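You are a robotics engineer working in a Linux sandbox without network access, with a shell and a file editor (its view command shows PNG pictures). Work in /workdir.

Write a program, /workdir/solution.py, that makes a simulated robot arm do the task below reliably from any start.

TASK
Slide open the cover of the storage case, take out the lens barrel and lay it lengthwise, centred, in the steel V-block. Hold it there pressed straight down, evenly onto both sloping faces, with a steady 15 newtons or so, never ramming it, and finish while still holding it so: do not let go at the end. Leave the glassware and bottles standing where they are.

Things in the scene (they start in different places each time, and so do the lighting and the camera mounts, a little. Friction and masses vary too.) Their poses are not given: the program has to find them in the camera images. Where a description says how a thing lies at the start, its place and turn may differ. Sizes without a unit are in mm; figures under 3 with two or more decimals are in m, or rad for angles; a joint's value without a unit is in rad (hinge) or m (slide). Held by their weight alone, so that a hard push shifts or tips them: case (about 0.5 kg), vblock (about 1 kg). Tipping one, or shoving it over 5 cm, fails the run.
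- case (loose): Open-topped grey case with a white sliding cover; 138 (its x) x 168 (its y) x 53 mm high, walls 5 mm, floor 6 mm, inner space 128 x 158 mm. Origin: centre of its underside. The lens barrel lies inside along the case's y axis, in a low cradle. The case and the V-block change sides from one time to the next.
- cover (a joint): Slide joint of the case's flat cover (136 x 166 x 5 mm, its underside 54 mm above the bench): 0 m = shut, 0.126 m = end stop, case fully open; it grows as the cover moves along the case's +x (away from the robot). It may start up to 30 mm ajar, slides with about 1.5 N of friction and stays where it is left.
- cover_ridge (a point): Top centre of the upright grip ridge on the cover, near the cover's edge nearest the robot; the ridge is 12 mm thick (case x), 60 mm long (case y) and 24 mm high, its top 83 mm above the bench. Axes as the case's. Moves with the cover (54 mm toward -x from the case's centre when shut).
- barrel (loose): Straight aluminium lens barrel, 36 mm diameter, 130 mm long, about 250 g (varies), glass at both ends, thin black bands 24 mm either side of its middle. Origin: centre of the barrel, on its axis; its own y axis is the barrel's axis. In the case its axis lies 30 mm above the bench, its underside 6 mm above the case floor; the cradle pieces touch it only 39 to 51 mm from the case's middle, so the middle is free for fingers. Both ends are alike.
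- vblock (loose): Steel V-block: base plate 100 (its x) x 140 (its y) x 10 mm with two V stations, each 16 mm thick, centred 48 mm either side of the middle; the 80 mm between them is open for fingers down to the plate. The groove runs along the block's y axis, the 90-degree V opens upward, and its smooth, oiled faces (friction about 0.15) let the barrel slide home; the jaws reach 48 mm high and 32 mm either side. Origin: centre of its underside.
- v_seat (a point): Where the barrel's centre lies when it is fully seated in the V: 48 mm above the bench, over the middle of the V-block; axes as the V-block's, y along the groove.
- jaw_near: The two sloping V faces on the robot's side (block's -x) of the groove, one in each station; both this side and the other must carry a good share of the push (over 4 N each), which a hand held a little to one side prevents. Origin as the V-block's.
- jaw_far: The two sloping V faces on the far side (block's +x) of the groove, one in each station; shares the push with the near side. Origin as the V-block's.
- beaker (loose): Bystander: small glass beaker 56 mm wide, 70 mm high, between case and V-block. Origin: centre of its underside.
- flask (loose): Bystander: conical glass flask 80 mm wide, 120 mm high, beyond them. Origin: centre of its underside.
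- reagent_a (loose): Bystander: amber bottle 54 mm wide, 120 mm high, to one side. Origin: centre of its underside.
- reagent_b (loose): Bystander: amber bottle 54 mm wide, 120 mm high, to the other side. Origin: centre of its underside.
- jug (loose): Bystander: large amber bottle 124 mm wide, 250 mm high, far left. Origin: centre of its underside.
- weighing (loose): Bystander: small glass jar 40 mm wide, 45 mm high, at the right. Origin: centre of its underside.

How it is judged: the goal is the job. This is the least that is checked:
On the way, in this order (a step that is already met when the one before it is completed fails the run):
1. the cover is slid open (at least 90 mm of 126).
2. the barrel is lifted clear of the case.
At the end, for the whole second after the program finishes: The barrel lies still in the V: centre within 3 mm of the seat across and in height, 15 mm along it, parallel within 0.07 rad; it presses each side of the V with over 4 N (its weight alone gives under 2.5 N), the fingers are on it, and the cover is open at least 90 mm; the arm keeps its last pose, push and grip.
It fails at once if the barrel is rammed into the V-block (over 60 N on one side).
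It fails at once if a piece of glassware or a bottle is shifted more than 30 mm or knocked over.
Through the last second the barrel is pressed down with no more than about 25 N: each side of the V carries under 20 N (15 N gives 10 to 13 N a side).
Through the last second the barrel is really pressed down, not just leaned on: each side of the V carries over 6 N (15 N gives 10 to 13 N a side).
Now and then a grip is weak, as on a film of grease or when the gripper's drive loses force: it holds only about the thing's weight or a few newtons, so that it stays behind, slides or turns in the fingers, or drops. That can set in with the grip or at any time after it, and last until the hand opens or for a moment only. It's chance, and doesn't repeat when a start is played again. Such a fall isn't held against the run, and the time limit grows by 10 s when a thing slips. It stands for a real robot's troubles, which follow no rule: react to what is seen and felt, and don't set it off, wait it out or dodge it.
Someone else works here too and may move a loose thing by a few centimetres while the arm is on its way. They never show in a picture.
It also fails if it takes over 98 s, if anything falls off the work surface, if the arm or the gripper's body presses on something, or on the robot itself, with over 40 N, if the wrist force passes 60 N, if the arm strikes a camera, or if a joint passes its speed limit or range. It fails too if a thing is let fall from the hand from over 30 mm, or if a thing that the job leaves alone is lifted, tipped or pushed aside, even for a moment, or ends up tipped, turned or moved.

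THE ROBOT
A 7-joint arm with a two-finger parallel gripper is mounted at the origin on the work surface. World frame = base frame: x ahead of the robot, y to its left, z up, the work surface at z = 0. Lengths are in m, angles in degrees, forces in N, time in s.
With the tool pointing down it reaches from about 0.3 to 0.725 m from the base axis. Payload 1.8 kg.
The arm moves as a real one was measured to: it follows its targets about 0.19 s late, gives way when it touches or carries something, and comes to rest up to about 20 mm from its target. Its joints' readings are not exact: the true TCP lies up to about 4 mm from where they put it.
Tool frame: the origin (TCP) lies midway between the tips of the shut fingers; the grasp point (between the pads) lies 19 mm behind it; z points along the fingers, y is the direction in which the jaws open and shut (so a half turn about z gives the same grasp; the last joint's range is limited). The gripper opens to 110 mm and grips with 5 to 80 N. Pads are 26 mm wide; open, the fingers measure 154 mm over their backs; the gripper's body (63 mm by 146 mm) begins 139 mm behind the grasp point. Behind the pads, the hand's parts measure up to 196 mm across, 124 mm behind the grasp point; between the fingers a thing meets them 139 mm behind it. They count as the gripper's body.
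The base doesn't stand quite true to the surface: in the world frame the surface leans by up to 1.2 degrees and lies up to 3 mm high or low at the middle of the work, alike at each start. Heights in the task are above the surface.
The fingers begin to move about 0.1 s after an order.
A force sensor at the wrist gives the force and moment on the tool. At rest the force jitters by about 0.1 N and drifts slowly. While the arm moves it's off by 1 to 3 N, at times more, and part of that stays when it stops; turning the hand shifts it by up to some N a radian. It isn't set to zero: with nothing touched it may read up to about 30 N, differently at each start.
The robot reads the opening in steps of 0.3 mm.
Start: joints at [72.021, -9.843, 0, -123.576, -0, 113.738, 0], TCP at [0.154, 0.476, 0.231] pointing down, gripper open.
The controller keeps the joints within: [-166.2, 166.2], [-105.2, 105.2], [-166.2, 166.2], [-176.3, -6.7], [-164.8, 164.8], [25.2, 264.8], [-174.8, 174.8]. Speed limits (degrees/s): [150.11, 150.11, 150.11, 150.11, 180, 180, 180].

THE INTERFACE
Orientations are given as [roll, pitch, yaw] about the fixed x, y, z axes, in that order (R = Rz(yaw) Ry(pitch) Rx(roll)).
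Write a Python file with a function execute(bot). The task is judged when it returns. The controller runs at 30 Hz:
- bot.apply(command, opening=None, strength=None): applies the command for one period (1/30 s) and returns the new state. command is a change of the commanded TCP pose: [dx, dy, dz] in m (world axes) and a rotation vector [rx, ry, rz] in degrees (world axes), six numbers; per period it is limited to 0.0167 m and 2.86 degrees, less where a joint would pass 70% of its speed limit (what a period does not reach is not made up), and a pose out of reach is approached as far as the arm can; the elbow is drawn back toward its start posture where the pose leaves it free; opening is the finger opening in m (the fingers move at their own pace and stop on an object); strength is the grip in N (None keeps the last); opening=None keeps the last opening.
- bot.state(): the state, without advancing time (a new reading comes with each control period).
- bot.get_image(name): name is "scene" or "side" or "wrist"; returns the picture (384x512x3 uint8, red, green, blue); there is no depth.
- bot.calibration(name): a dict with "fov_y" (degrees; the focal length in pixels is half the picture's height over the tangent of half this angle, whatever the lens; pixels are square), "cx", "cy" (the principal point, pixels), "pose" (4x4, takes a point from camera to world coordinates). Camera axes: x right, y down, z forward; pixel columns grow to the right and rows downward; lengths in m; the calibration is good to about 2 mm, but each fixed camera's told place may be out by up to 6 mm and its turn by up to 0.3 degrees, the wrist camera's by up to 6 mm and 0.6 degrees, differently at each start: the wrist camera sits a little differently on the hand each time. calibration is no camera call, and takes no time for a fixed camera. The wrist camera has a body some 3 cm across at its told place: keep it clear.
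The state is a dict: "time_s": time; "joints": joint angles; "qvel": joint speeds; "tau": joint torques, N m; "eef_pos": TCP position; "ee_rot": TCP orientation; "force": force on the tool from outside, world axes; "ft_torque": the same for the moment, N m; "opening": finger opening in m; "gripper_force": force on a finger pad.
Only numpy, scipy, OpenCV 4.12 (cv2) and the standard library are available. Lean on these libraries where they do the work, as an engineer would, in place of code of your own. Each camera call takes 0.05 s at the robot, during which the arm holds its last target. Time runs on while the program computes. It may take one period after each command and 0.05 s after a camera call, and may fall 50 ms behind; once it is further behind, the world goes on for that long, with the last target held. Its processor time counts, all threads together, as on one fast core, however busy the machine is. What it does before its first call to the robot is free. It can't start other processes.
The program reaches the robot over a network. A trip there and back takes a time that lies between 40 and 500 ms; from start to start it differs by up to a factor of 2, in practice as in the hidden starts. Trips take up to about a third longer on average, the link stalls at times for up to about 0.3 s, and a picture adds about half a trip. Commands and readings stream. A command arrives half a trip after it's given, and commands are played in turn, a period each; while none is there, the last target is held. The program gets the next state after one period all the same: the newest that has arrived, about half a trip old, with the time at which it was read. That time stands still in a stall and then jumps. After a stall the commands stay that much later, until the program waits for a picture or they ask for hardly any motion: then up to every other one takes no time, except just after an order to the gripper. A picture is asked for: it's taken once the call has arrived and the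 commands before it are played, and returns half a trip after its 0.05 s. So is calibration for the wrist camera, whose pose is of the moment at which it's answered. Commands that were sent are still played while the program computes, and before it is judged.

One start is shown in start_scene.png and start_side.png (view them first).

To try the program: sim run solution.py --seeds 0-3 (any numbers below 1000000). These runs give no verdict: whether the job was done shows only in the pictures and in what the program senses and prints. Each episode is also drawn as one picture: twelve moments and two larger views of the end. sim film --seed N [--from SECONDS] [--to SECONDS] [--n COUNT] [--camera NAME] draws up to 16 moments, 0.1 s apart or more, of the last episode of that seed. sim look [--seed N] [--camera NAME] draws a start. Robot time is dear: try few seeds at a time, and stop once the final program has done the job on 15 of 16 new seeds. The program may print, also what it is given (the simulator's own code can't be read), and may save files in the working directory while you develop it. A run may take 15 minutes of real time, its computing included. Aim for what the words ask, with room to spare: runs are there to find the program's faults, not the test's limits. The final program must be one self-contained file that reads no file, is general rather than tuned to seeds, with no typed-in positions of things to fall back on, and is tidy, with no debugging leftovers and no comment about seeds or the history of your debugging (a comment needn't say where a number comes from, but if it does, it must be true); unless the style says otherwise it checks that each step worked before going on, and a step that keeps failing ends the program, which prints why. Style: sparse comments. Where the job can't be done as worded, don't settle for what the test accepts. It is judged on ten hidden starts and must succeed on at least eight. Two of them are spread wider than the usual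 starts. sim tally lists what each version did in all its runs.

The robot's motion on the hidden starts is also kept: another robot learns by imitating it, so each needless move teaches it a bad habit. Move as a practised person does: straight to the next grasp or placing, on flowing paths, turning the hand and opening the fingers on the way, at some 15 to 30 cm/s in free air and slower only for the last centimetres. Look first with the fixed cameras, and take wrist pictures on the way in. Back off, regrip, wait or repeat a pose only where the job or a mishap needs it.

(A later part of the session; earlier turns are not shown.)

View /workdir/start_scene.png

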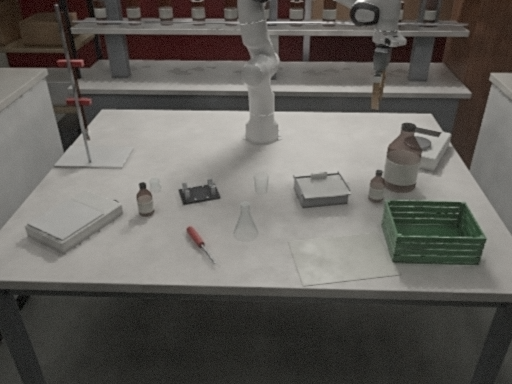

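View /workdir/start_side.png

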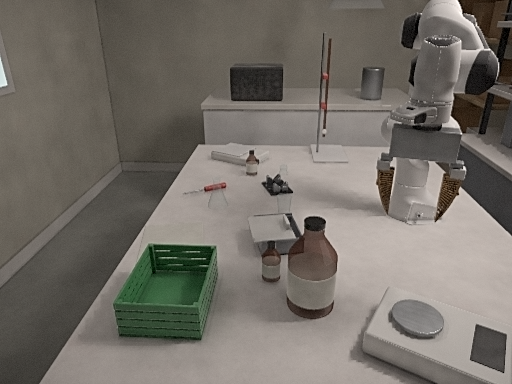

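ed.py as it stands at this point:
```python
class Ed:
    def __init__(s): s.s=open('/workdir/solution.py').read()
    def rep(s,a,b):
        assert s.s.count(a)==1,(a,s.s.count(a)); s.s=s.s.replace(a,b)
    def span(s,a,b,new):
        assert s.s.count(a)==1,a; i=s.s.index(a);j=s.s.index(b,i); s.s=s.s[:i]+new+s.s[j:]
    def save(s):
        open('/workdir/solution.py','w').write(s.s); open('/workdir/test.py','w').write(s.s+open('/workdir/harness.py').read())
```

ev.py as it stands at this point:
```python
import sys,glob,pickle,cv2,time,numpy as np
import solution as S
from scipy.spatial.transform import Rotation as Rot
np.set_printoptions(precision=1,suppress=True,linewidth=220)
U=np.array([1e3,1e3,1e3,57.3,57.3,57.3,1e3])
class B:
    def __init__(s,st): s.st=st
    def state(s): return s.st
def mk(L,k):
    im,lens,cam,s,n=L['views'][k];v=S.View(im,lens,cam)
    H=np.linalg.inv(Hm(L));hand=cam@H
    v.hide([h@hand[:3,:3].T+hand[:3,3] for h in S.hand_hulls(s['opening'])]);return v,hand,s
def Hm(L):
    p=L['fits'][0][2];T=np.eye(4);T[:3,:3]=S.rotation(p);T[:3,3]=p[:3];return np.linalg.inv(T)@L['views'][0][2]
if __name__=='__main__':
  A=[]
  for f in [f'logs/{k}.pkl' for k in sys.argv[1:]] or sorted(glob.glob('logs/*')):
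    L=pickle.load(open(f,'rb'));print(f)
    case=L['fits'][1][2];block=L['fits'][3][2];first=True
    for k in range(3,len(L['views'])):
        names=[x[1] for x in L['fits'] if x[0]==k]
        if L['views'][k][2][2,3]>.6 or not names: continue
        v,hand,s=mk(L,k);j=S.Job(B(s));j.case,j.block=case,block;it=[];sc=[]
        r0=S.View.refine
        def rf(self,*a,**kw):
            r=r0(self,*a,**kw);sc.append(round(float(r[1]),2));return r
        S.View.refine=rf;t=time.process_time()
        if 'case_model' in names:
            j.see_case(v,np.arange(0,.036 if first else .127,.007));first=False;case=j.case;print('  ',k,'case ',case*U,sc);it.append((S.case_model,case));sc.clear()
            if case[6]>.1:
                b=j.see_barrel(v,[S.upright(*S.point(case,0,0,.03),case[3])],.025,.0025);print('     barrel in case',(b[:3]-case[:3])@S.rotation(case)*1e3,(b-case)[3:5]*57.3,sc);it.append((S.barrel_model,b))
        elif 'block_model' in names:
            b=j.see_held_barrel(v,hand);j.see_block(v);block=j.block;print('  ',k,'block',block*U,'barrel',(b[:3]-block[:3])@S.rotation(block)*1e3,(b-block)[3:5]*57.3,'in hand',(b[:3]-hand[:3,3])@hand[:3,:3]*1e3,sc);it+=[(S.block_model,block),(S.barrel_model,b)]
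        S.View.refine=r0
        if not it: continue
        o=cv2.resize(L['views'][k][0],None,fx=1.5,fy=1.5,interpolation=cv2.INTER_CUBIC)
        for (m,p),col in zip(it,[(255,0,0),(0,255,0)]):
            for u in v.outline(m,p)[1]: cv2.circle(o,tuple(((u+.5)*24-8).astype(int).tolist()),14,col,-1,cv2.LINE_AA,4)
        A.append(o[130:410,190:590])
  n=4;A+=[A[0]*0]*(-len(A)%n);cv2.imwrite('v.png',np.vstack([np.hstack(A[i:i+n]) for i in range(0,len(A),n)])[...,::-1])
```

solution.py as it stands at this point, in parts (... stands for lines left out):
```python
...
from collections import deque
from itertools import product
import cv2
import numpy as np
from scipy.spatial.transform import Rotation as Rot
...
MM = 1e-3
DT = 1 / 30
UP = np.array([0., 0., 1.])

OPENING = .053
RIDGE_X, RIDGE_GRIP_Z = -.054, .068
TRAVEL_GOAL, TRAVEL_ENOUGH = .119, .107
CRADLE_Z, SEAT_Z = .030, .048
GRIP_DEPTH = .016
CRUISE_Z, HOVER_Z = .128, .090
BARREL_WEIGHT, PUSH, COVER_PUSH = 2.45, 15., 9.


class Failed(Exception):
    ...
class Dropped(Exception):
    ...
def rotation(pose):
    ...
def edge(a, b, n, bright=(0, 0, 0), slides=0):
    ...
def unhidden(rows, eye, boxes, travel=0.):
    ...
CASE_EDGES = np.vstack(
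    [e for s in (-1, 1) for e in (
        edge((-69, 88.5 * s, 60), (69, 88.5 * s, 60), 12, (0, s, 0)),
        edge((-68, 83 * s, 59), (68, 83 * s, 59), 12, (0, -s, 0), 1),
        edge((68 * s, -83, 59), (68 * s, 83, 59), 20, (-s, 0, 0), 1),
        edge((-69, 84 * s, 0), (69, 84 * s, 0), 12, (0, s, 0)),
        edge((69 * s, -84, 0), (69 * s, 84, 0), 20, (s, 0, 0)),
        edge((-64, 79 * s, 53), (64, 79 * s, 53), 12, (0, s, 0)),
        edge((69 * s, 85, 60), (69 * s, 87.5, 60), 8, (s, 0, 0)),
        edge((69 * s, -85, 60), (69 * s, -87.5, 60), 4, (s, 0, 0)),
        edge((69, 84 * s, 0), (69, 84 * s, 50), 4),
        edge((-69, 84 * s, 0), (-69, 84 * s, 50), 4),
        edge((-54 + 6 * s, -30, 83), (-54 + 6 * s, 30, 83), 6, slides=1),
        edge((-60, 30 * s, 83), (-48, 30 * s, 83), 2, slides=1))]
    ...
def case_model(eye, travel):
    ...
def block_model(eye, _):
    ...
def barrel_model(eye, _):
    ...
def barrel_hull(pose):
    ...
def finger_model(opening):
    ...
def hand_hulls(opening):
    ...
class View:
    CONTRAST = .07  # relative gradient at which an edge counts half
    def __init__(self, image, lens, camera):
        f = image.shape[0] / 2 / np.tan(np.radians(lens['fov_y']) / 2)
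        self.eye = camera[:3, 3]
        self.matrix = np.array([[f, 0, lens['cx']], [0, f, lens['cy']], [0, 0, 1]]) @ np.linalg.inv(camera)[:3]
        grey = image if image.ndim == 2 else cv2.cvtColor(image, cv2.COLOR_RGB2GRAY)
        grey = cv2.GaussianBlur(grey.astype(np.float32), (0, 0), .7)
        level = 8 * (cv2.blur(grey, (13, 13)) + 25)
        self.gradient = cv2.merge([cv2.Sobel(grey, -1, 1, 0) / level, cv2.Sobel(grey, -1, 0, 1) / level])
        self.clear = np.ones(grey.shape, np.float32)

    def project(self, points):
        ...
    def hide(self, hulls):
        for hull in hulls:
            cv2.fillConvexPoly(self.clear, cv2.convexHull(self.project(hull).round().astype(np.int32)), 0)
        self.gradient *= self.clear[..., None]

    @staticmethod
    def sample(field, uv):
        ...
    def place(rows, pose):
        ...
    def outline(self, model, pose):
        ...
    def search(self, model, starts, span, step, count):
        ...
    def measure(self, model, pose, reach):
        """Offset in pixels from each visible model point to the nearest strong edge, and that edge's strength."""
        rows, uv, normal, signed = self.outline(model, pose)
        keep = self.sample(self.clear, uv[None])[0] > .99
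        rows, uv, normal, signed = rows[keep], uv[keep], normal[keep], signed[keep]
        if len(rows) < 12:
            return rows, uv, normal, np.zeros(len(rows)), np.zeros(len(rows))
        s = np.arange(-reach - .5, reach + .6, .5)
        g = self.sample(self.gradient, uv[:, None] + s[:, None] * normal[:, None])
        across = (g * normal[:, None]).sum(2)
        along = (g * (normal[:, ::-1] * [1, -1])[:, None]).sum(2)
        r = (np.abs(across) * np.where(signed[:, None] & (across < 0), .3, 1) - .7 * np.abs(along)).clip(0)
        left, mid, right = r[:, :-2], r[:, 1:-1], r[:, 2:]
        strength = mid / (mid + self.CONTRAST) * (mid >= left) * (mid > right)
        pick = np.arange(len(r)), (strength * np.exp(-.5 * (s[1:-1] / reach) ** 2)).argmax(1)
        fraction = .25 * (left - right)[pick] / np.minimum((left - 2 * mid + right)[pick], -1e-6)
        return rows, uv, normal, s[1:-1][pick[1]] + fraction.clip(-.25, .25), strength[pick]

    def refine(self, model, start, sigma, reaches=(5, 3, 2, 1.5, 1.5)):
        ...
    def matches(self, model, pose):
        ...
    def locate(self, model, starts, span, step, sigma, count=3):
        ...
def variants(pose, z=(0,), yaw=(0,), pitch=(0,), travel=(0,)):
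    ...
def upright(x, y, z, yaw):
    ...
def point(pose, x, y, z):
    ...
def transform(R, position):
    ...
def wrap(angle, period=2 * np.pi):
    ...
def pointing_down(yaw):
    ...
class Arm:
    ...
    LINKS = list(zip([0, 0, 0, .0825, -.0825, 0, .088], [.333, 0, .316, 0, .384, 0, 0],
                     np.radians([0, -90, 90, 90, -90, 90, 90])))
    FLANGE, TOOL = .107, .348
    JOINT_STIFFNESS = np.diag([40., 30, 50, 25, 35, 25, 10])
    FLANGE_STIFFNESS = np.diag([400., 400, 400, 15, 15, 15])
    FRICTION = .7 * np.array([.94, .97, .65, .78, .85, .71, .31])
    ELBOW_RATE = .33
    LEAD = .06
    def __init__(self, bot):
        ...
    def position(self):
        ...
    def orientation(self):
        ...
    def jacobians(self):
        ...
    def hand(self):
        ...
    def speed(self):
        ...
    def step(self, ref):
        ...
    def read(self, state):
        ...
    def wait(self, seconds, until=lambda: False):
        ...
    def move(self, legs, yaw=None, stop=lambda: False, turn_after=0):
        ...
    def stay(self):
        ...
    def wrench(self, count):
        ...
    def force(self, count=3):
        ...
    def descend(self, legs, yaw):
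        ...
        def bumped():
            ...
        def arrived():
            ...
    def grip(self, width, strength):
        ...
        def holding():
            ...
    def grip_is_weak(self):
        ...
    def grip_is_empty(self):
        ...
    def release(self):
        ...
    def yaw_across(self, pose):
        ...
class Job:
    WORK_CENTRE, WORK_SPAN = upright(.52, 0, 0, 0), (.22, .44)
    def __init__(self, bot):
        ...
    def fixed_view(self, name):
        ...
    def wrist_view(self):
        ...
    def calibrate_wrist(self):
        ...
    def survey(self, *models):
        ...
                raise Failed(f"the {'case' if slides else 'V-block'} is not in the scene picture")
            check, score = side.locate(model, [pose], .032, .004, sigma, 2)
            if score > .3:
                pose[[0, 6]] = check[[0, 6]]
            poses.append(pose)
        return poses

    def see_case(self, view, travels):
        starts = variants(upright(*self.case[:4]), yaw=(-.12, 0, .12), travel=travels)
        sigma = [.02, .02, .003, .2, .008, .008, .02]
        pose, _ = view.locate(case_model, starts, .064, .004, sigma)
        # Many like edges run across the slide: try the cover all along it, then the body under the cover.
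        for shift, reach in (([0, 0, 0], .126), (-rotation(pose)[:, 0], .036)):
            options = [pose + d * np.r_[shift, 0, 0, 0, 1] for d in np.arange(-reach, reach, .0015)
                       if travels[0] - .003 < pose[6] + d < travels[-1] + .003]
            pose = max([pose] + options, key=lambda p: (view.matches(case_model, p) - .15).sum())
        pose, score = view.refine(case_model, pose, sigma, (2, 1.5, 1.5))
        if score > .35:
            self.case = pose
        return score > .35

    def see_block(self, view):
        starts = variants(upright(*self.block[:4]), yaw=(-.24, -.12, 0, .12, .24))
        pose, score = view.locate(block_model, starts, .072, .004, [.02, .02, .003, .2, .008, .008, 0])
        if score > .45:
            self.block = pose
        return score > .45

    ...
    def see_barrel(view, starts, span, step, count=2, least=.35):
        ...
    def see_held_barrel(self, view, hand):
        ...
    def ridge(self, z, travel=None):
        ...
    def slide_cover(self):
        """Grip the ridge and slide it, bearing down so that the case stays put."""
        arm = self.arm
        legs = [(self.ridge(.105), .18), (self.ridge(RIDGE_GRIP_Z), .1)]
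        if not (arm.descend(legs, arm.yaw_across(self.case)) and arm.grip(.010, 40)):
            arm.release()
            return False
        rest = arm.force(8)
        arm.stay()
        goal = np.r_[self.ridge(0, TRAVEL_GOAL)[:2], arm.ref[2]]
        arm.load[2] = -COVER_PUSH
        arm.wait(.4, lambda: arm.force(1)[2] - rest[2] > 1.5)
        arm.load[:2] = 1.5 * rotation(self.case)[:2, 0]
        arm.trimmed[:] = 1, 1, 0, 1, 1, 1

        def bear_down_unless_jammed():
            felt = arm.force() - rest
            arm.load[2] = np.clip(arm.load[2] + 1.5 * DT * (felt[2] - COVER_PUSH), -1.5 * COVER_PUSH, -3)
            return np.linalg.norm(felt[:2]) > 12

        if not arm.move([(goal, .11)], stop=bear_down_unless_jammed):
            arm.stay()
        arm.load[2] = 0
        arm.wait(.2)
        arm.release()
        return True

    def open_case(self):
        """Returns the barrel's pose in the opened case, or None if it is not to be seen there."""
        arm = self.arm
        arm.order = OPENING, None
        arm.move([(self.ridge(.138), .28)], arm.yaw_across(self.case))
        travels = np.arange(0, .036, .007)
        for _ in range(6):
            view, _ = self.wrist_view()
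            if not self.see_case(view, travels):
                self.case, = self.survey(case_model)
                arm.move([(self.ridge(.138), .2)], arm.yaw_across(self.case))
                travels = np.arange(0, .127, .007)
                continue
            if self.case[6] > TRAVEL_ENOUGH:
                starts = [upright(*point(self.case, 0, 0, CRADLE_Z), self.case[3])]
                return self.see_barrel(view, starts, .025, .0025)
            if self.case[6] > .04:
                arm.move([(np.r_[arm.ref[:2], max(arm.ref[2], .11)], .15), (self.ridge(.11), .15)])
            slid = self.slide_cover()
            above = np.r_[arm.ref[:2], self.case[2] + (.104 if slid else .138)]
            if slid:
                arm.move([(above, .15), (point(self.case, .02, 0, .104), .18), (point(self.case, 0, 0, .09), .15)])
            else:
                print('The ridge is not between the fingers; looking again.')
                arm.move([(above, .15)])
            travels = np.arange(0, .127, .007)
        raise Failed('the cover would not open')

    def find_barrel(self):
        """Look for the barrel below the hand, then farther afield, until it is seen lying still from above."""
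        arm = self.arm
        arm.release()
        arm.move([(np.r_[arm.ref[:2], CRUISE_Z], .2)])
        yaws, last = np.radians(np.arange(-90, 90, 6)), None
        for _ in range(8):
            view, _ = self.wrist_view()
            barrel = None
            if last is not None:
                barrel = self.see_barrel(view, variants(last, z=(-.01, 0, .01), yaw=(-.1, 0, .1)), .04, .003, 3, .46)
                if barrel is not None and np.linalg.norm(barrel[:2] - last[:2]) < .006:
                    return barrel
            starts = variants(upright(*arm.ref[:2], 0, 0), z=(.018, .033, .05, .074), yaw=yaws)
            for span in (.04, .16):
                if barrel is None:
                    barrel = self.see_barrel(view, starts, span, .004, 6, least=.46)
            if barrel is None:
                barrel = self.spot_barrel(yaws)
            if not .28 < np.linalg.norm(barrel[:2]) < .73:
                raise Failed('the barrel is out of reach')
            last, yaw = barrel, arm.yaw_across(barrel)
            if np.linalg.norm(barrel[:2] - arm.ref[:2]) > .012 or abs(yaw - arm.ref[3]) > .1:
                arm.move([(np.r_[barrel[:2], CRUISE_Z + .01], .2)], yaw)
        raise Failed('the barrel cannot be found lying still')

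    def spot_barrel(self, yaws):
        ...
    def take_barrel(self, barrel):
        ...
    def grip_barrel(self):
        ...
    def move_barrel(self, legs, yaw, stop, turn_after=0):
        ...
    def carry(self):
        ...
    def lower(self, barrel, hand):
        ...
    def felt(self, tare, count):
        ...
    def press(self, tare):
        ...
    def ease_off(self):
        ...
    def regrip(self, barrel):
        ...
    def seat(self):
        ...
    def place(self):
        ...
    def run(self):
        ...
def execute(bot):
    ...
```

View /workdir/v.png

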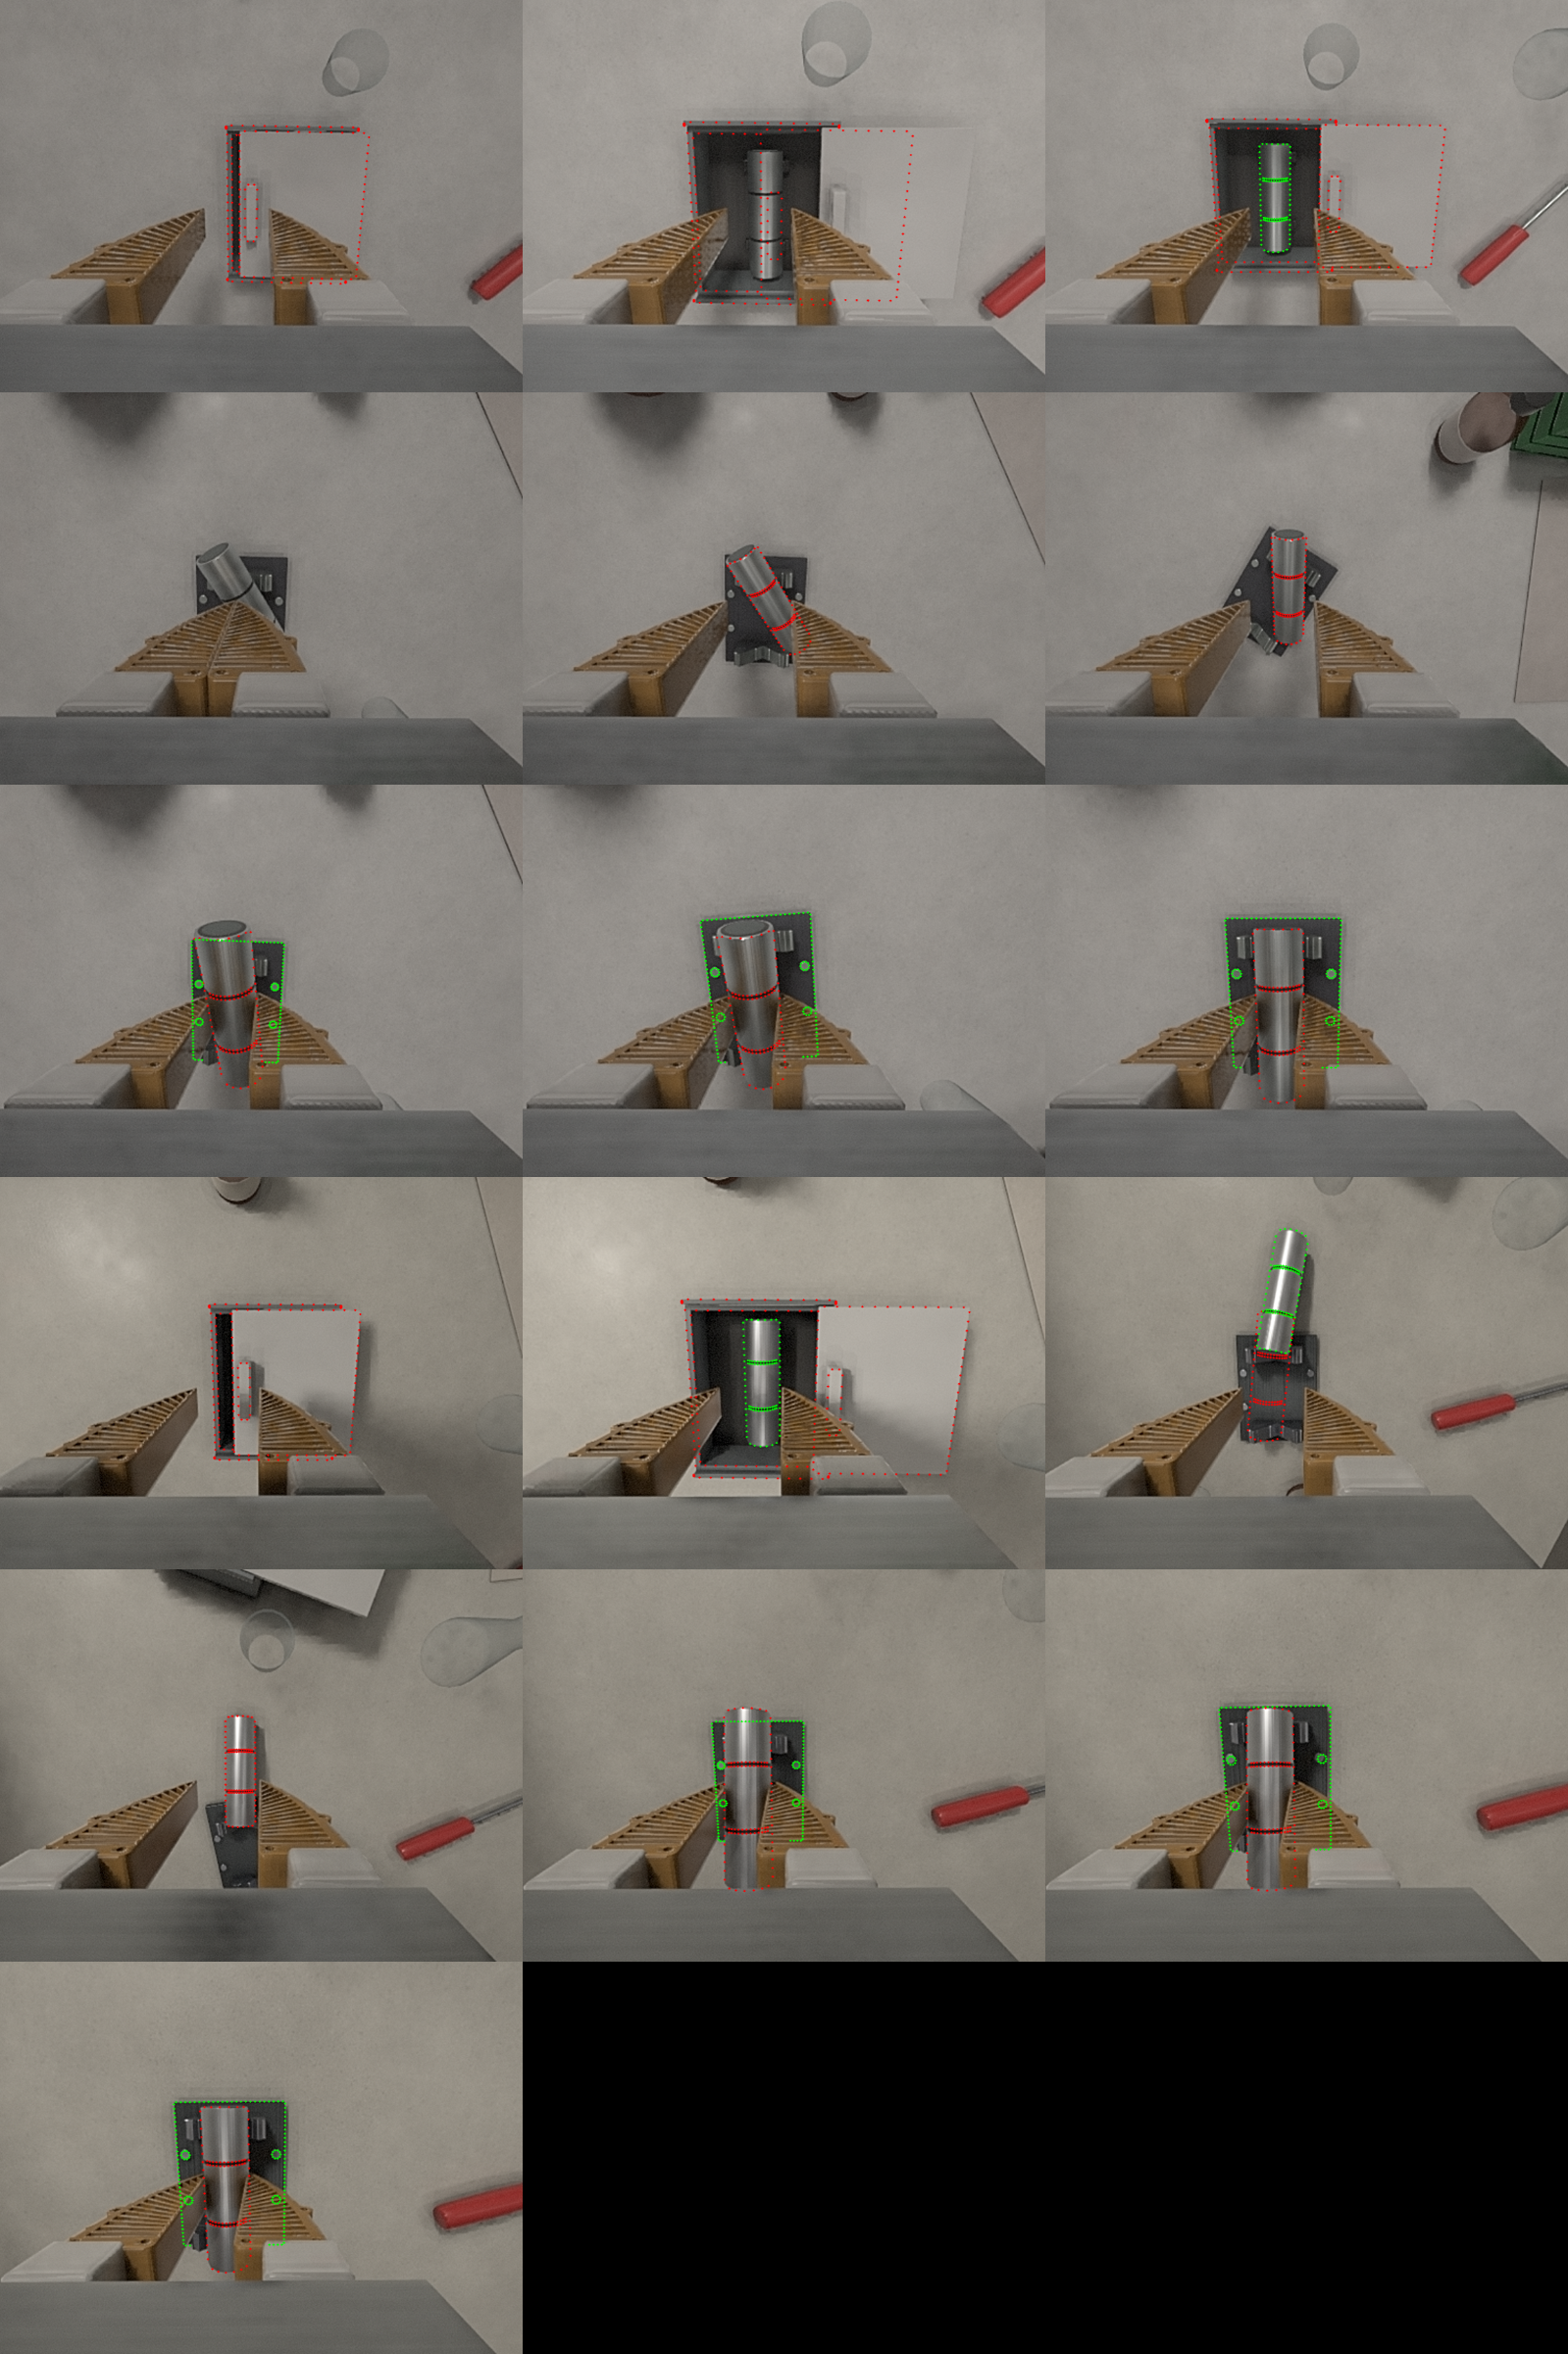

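```bash
cd /workdir; python3 - <<'E'
from ed import Ed
e=Ed()
e.rep("""        self.gradient *= self.clear[..., None]
""","""        self.gradient *= self.clear[..., None]
        self.usable = cv2.erode(self.clear, np.ones((5, 5)))
""")
e.rep("self.clear = np.ones(grey.shape, np.float32)","self.clear = self.usable = np.ones(grey.shape, np.float32)")
e.rep("keep = self.sample(self.clear,","keep = self.sample(self.usable,")
e.span("    def see_case(","    def see_block","""    def see_case(self, view, *ranges):
        \"\"\"Fit the case once for each range of cover travel and keep the fit that explains the most edges.\"\"\"
        sigma = [.02, .02, .003, .2, .008, .008, .02]

        def evidence(pose):
            return (view.matches(case_model, pose) - .1).sum()

        fits = []
        for low, high in ranges:
            starts = variants(upright(*self.case[:4]), yaw=(-.1, 0, .1), travel=np.arange(low, high, .007))
            pose, _ = view.locate(case_model, starts, .064, .004, sigma)
            # Many like edges run across the slide: try the cover along it, then the body under the cover.
            for shift in (np.zeros(3), -rotation(pose)[:, 0]):
                options = [pose + (c - pose[6]) * np.r_[shift, 0, 0, 0, 1] for c in np.arange(low, high, .0015)]
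                pose = max([pose] + options, key=evidence)
            fits.append(view.refine(case_model, pose, sigma, (3, 2, 1.5)))
        pose, score = max(fits, key=lambda fit: evidence(fit[0]))
        if score > .3:
            self.case = pose
        return score > .3

""")
e.span("        travels = np.arange(0, .036, .007)","    def find_barrel","""        ranges = [AJAR]
        for _ in range(6):
            view, _ = self.wrist_view()
            # A cover that has just been slid is most likely open, so that is tried by itself first.
            seen = self.see_case(view, *ranges) and (ranges != [WIDE] or self.case[6] > TRAVEL_ENOUGH)
            ranges = [AJAR, HALFWAY, WIDE]
            if not (seen or self.see_case(view, *ranges)):
                self.case, = self.survey(case_model)
                arm.move([(self.ridge(.138), .2)], arm.yaw_across(self.case))
                continue
            if self.case[6] > TRAVEL_ENOUGH:
                starts = [upright(*point(self.case, 0, 0, CRADLE_Z), self.case[3])]
                return self.see_barrel(view, starts, .025, .0025)
            if self.slide_cover():
                ranges = [WIDE]
                arm.move([(np.r_[arm.ref[:2], self.case[2] + .104], .15), (point(self.case, .02, 0, .104), .18),
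                          (point(self.case, 0, 0, .09), .15)])
            else:
                print('The ridge is not between the fingers; looking again.')
                arm.move([(np.r_[arm.ref[:2], self.case[2] + .138], .15)])
        raise Failed('the cover would not open')

""")
e.rep("""        legs = [(self.ridge(.105), .18), (self.ridge(RIDGE_GRIP_Z), .1)]
""","""        legs = [(self.ridge(.105), .18), (self.ridge(RIDGE_GRIP_Z), .1)]
        if arm.ref[2] < legs[0][0][2]:
            legs.insert(0, (np.r_[arm.ref[:2], legs[0][0][2] + .01], .15))
""")
e.rep("CRADLE_Z, SEAT_Z","AJAR, HALFWAY, WIDE = (0., .04), (.04, .09), (.09, .128)\nCRADLE_Z, SEAT_Z")
e.save()
s=open('ev.py').read()
s=s.replace("j.see_case(v,np.arange(0,.036 if first else .127,.007));","j.see_case(v,S.AJAR,S.HALFWAY,S.WIDE);c3=j.case;j.case=case;sc.clear();t=time.process_time();j.see_case(v,S.AJAR if c3[6]<.05 and k<5 else S.WIDE);print('   all ranges differ by',((c3-j.case)*U)[[0,1,6]],round(time.process_time()-t,2),end='');")
s=s.replace("sorted(glob.glob('logs/*'))","sorted(glob.glob('logs/*')+glob.glob('old/*'))")
open('ev.py','w').write(s)
E
python3 ev.py
```

```text
logs/1506.pkl
   all ranges differ by [0. 0. 0.] 0.08   3 case  [445.8 164.7   2.1 -13.3   0.3   0.1  22.1] [0.64, 0.43, 0.4, 0.64]
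   all ranges differ by [0. 0. 0.] 0.09   4 case  [446.  162.4   1.  -13.4   0.5   0.1 121.4] [0.62, 0.41, 0.35, 0.62]
     barrel in case [ 0.   6.1 31.6] [0.1 1.4] [0.63, 0.47]
   7 block [ 517.5 -255.2   -0.6   15.4   -0.    -0.     0. ] barrel [  0.7  15.6 107.3] [  0.8 -15.2] in hand [  3.6  -0.1 -18.5] [0.69, 0.44, 0.71, 0.34, 0.28]
   8 block [ 517.8 -255.1    4.5   15.8    0.     0.1    0. ] barrel [-0.4  0.5 56.5] [  0.1 -14.9] in hand [  3.5  -0.2 -18. ] [0.68, 0.75, 0.55, 0.31, 0.36]
   9 block [ 516.8 -254.5   -1.5   15.6   -0.1   -0.1    0. ] barrel [ 0.1  0.8 46.6] [-0.   0.6] in hand [ 1.3 -0.2 -8.9] [0.73, 0.6, 0.68, 0.28, 0.32]
logs/22550.pkl
   all ranges differ by [0. 0. 0.] 0.06   3 case  [ 458.7 -109.9    0.7   -3.7    0.3   -0.1   13. ] [0.54, 0.36, 0.31, 0.54]
   all ranges differ by [0. 0. 0.] 0.08   4 case  [ 457.8 -111.3    0.4   -3.6    0.6    0.2  120.4] [0.47, 0.29, 0.2, 0.48]
     barrel in case [-0.4 -2.9 31.2] [-0.2  0.9] [0.38, 0.49]
   all ranges differ by [0. 0. 0.] 0.09   5 case  [ 456.4 -111.5   -0.7   -3.6    0.3    0.4  120.7] [0.44, 0.31, 0.26, 0.44]
     barrel in case [-0.6 -2.8 31.5] [-0.8  0.5] [0.52, 0.41]
   9 block [412.4 229.3   1.1 -23.3   0.    0.    0. ] barrel [  6.5  22.9 107.9] [ 5.8 18.4] in hand [  2.1  -0.5 -18.7] [0.6, 0.29, 0.74, 0.33, 0.24]
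   10 block [413.1 229.7   2.5 -23.1   0.1  -0.    0. ] barrel [ 0.1 -2.4 65.7] [-0.3 18.5] in hand [  2.7  -0.3 -20.1] [0.64, 0.39, 0.71, 0.35, 0.28]
   11 block [412.7 229.6   2.2 -23.2   0.   -0.    0. ] barrel [ 0.  -3.7 48.1] [0.1 0.5] in hand [ -1.3   0.  -15.2] [0.68, 0.53, 0.72, 0.36, 0.28]
logs/4932.pkl
   all ranges differ by [0. 0. 0.] 0.08   3 case  [ 554.6 -120.4   -1.7   11.     0.1   -0.1    7.9] [0.55, 0.33, 0.33, 0.55]
   all ranges differ by [0. 0. 0.] 0.09   4 case  [ 553.4 -120.9   -2.7   10.9    0.2   -0.    13.6] [0.52, 0.46, 0.36, 0.52]
   all ranges differ by [0. 0. 0.] 0.1   5 case  [ 555.6 -120.6   -3.4   11.5    0.5   -0.3  120.6] [0.4, 0.31, 0.31, 0.4]
     barrel in case [ 0.6 -5.9 32.5] [-0.4 -0.6] [0.65, 0.51]
   6 block [503.8 275.4   1.9 -18.2   0.    0.    0. ] barrel [ -1.   -4.1 103.6] [2.2 0.1] in hand [ -1.    0.3 -16.8] [0.75, 0.55, 0.74, 0.38, 0.44]
   7 block [499.7 275.9   0.4 -18.3  -0.   -0.    0. ] barrel [ 28.8  18.7 112.6] [-0.1  0.3] in hand [ -1.    0.2 -16.7] [0.68, 0.55, 0.75, 0.33, 0.32]
   8 block [500.1 275.6   1.2 -18.    0.    0.    0. ] barrel [ 0.4 -3.9 48.6] [0.1 0.4] in hand [ -0.9   0.3 -17. ] [0.75, 0.54, 0.72, 0.35, 0.4]
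logs/93092.pkl
   all ranges differ by [0. 0. 0.] 0.07   3 case  [430.9 187.9   2.7   3.1   0.3  -0.2   7.9] [0.59, 0.43, 0.34, 0.59]
   all ranges differ by [0. 0. 0.] 0.06   4 case  [432.4 183.7   1.6   2.8   0.4  -0.6 121.5] [0.54, 0.39, 0.3, 0.55]
     barrel in case [ 0.3 -1.8 30.5] [ 0.1 -0.1] [0.67, 0.29]
   5 block [ 522.4 -207.3    0.6  -17.2   -0.    -0.     0. ] barrel [  5.1   2.1 103.8] [0.9 0.6] in hand [  1.3  -0.3 -16.8] [0.64, 0.47, 0.7, 0.36, 0.35]
   6 block [ 516.7 -206.5   -1.1  -17.7   -0.    -0.     0. ] barrel [ 0.4  2.8 49.2] [0.2 0.6] in hand [  2.   -0.  -28.2] [0.69, 0.51, 0.7, 0.34, 0.33]
   7 block [ 516.8 -206.4   -1.7  -17.5   -0.    -0.     0. ] barrel [ 0.2  3.  49.7] [-0.   0.7] in hand [  0.3   0.1 -18.5] [0.69, 0.5, 0.68, 0.35, 0.34]
old/14469.pkl
   all ranges differ by [0. 0. 0.] 0.09   3 case  [576.4 263.2   1.1 -24.7   0.1  -0.2  23.5] [0.55, 0.39, 0.34, 0.54]
   all ranges differ by [0. 0. 0.] 0.09   4 case  [576.2 259.1   0.6 -24.8   0.3  -0.1 126.2] [0.44, 0.19, 0.22, 0.44]
     barrel in case [ 0.7  7.2 32.2] [0.1 0.3] [0.68, 0.56]
   5 block [ 496.7 -240.9   -0.7  -15.3   -0.    -0.     0. ] barrel [ -4.2   4.6 100.9] [2.  0.7] in hand [  0.1  -0.  -13.5] [0.61, 0.43, 0.68, 0.33, 0.32]
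   6 block [ 493.3 -240.2   -2.3  -16.    -0.    -0.     0. ] barrel [ 0.4 -0.5 48.3] [0.2 0.3] in hand [ -0.   -0.2 -13.4] [0.69, 0.64, 0.62, 0.32, 0.34]
old/31498.pkl
   all ranges differ by [0. 0. 0.] 0.11   3 case  [456.1 226.6   2.5  22.2   0.2  -0.2   4.9] [0.59, 0.39, 0.36, 0.59]
   all ranges differ by [0. 0. 0.] 0.1   4 case  [455.7 227.9   2.5  22.2   0.4  -0.5 124.7] [0.5, 0.38, 0.32, 0.51]
     barrel in case [-0.1 -3.9 30.1] [ 0.2 -0.3] [0.72, 0.51]
   5 block [ 486.7 -207.    -1.3   -6.3   -0.     0.     0. ] barrel [-13.9  -4.9 108.5] [1.4 0.7] in hand [  2.1   0.1 -17.6] [0.66, 0.49, 0.73, 0.35, 0.31]
   6 block [ 485.4 -205.1   -1.8   -6.4   -0.1   -0.     0. ] barrel [ 0.6 -4.4 48.8] [0.2 0.2] in hand [  2.4   0.2 -18.5] [0.73, 0.7, 0.73, 0.37, 0.39]
old/4692.pkl
   all ranges differ by [0. 0. 0.] 0.11   3 case  [ 538.7 -269.1   -1.6  -18.8   -0.     0.2   28.8] [0.65, 0.51, 0.39, 0.65]
   all ranges differ by [0. 0. 0.] 0.06   4 case  [ 537.7 -267.9   -2.   -18.9    0.3    0.1  120.4] [0.58, 0.33, 0.34, 0.58]
     barrel in case [-0.2  3.  32.1] [-0.2  0.6] [0.63, 0.3]
   5 block [592.7 215.8   0.4 -21.6   0.   -0.    0. ] barrel [  2.1  -7.1 105.3] [1.7 0.7] in hand [  0.5   0.3 -16.5] [0.73, 0.7, 0.75, 0.38, 0.41]
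   6 block [589.6 216.3  -0.1 -21.6  -0.   -0.    0. ] barrel [ 0.3  0.8 49.5] [-0.  1.] in hand [  0.4   0.2 -16.3] [0.75, 0.56, 0.71, 0.34, 0.31]
old/5818.pkl
   all ranges differ by [0. 0. 0.] 0.09   3 case  [ 581.5 -273.5   -2.8   22.3    0.2   -0.    24.9] [0.52, 0.42, 0.25, 0.52]
   all ranges differ by [0. 0. 0.] 0.06   4 case  [ 581.9 -270.2   -1.1   22.5    0.3    0.2  120.5] [0.49, 0.29, 0.31, 0.49]
     barrel in case [-0.3  0.1 30.4] [-0.2  0.2] [0.52, 0.39]
   5 block [570.  122.5   0.6  18.6  -0.    0.    0. ] barrel [ 19.7   4.  105.1] [-0.2  1.2] in hand [ -3.4   0.5 -18.2] [0.67, 0.53, 0.71, 0.34, 0.39]
   6 block [567.  124.5   0.1  18.7  -0.   -0.    0. ] barrel [ 0.1 -2.7 48.7] [0.1 0.5] in hand [ -4.3   0.1 -16.8] [0.63, 0.51, 0.72, 0.34, 0.31]
old/67.pkl
   all ranges differ by [0. 0. 0.] 0.07   3 case  [396.1 266.3   2.1  24.6   0.2  -0.2  28.8] [0.64, 0.4, 0.4, 0.64]
   all ranges differ by [0. 0. 0.] 0.06   4 case  [398.  264.    2.9  24.1   0.4  -0.5 122.2] [0.6, 0.46, 0.36, 0.6]
     barrel in case [ 0.  -6.9 30. ] [0.2 0.6] [0.71, 0.39]
   5 block [ 627.7 -297.4   -1.8   -7.9   -0.    -0.     0. ] barrel [ -0.7   9.9 106.4] [1.8 1.1] in hand [  1.5  -0.1 -16.6] [0.65, 0.62, 0.73, 0.28, 0.37]
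   6 block [ 624.4 -295.5   -4.2   -8.3   -0.1   -0.     0. ] barrel [ 0.3  0.3 49.8] [0.1 0.9] in hand [  2.2  -0.1 -18. ] [0.74, 0.63, 0.71, 0.35, 0.36]
old/92443.pkl
   all ranges differ by [0. 0. 0.] 0.11   3 case  [487.2 -91.1   0.6   5.7   0.    0.2  13.3] [0.57, 0.34, 0.33, 0.57]
   all ranges differ by [0. 0. 0.] 0.07   4 case  [487.2 -90.8   0.6   5.8  -0.1   0.  121.6] [0.49, 0.3, 0.23, 0.49]
     barrel in case [ 0.4 -2.2 32.1] [0. 1.] [0.75, 0.42]
   5 block [563.4 122.2  -1.6  14.3  -0.   -0.    0. ] barrel [  8.8  12.1 105.8] [1.  1.2] in hand [  0.8   0.3 -15.5] [0.65, 0.4, 0.75, 0.23, 0.29]
   6 block [562.5 122.4  -1.   14.3  -0.   -0.    0. ] barrel [ 0.3 -0.5 50.6] [-0.2  1. ] in hand [  0.7   0.1 -15.4] [0.76, 0.4, 0.73, 0.35, 0.38]
```

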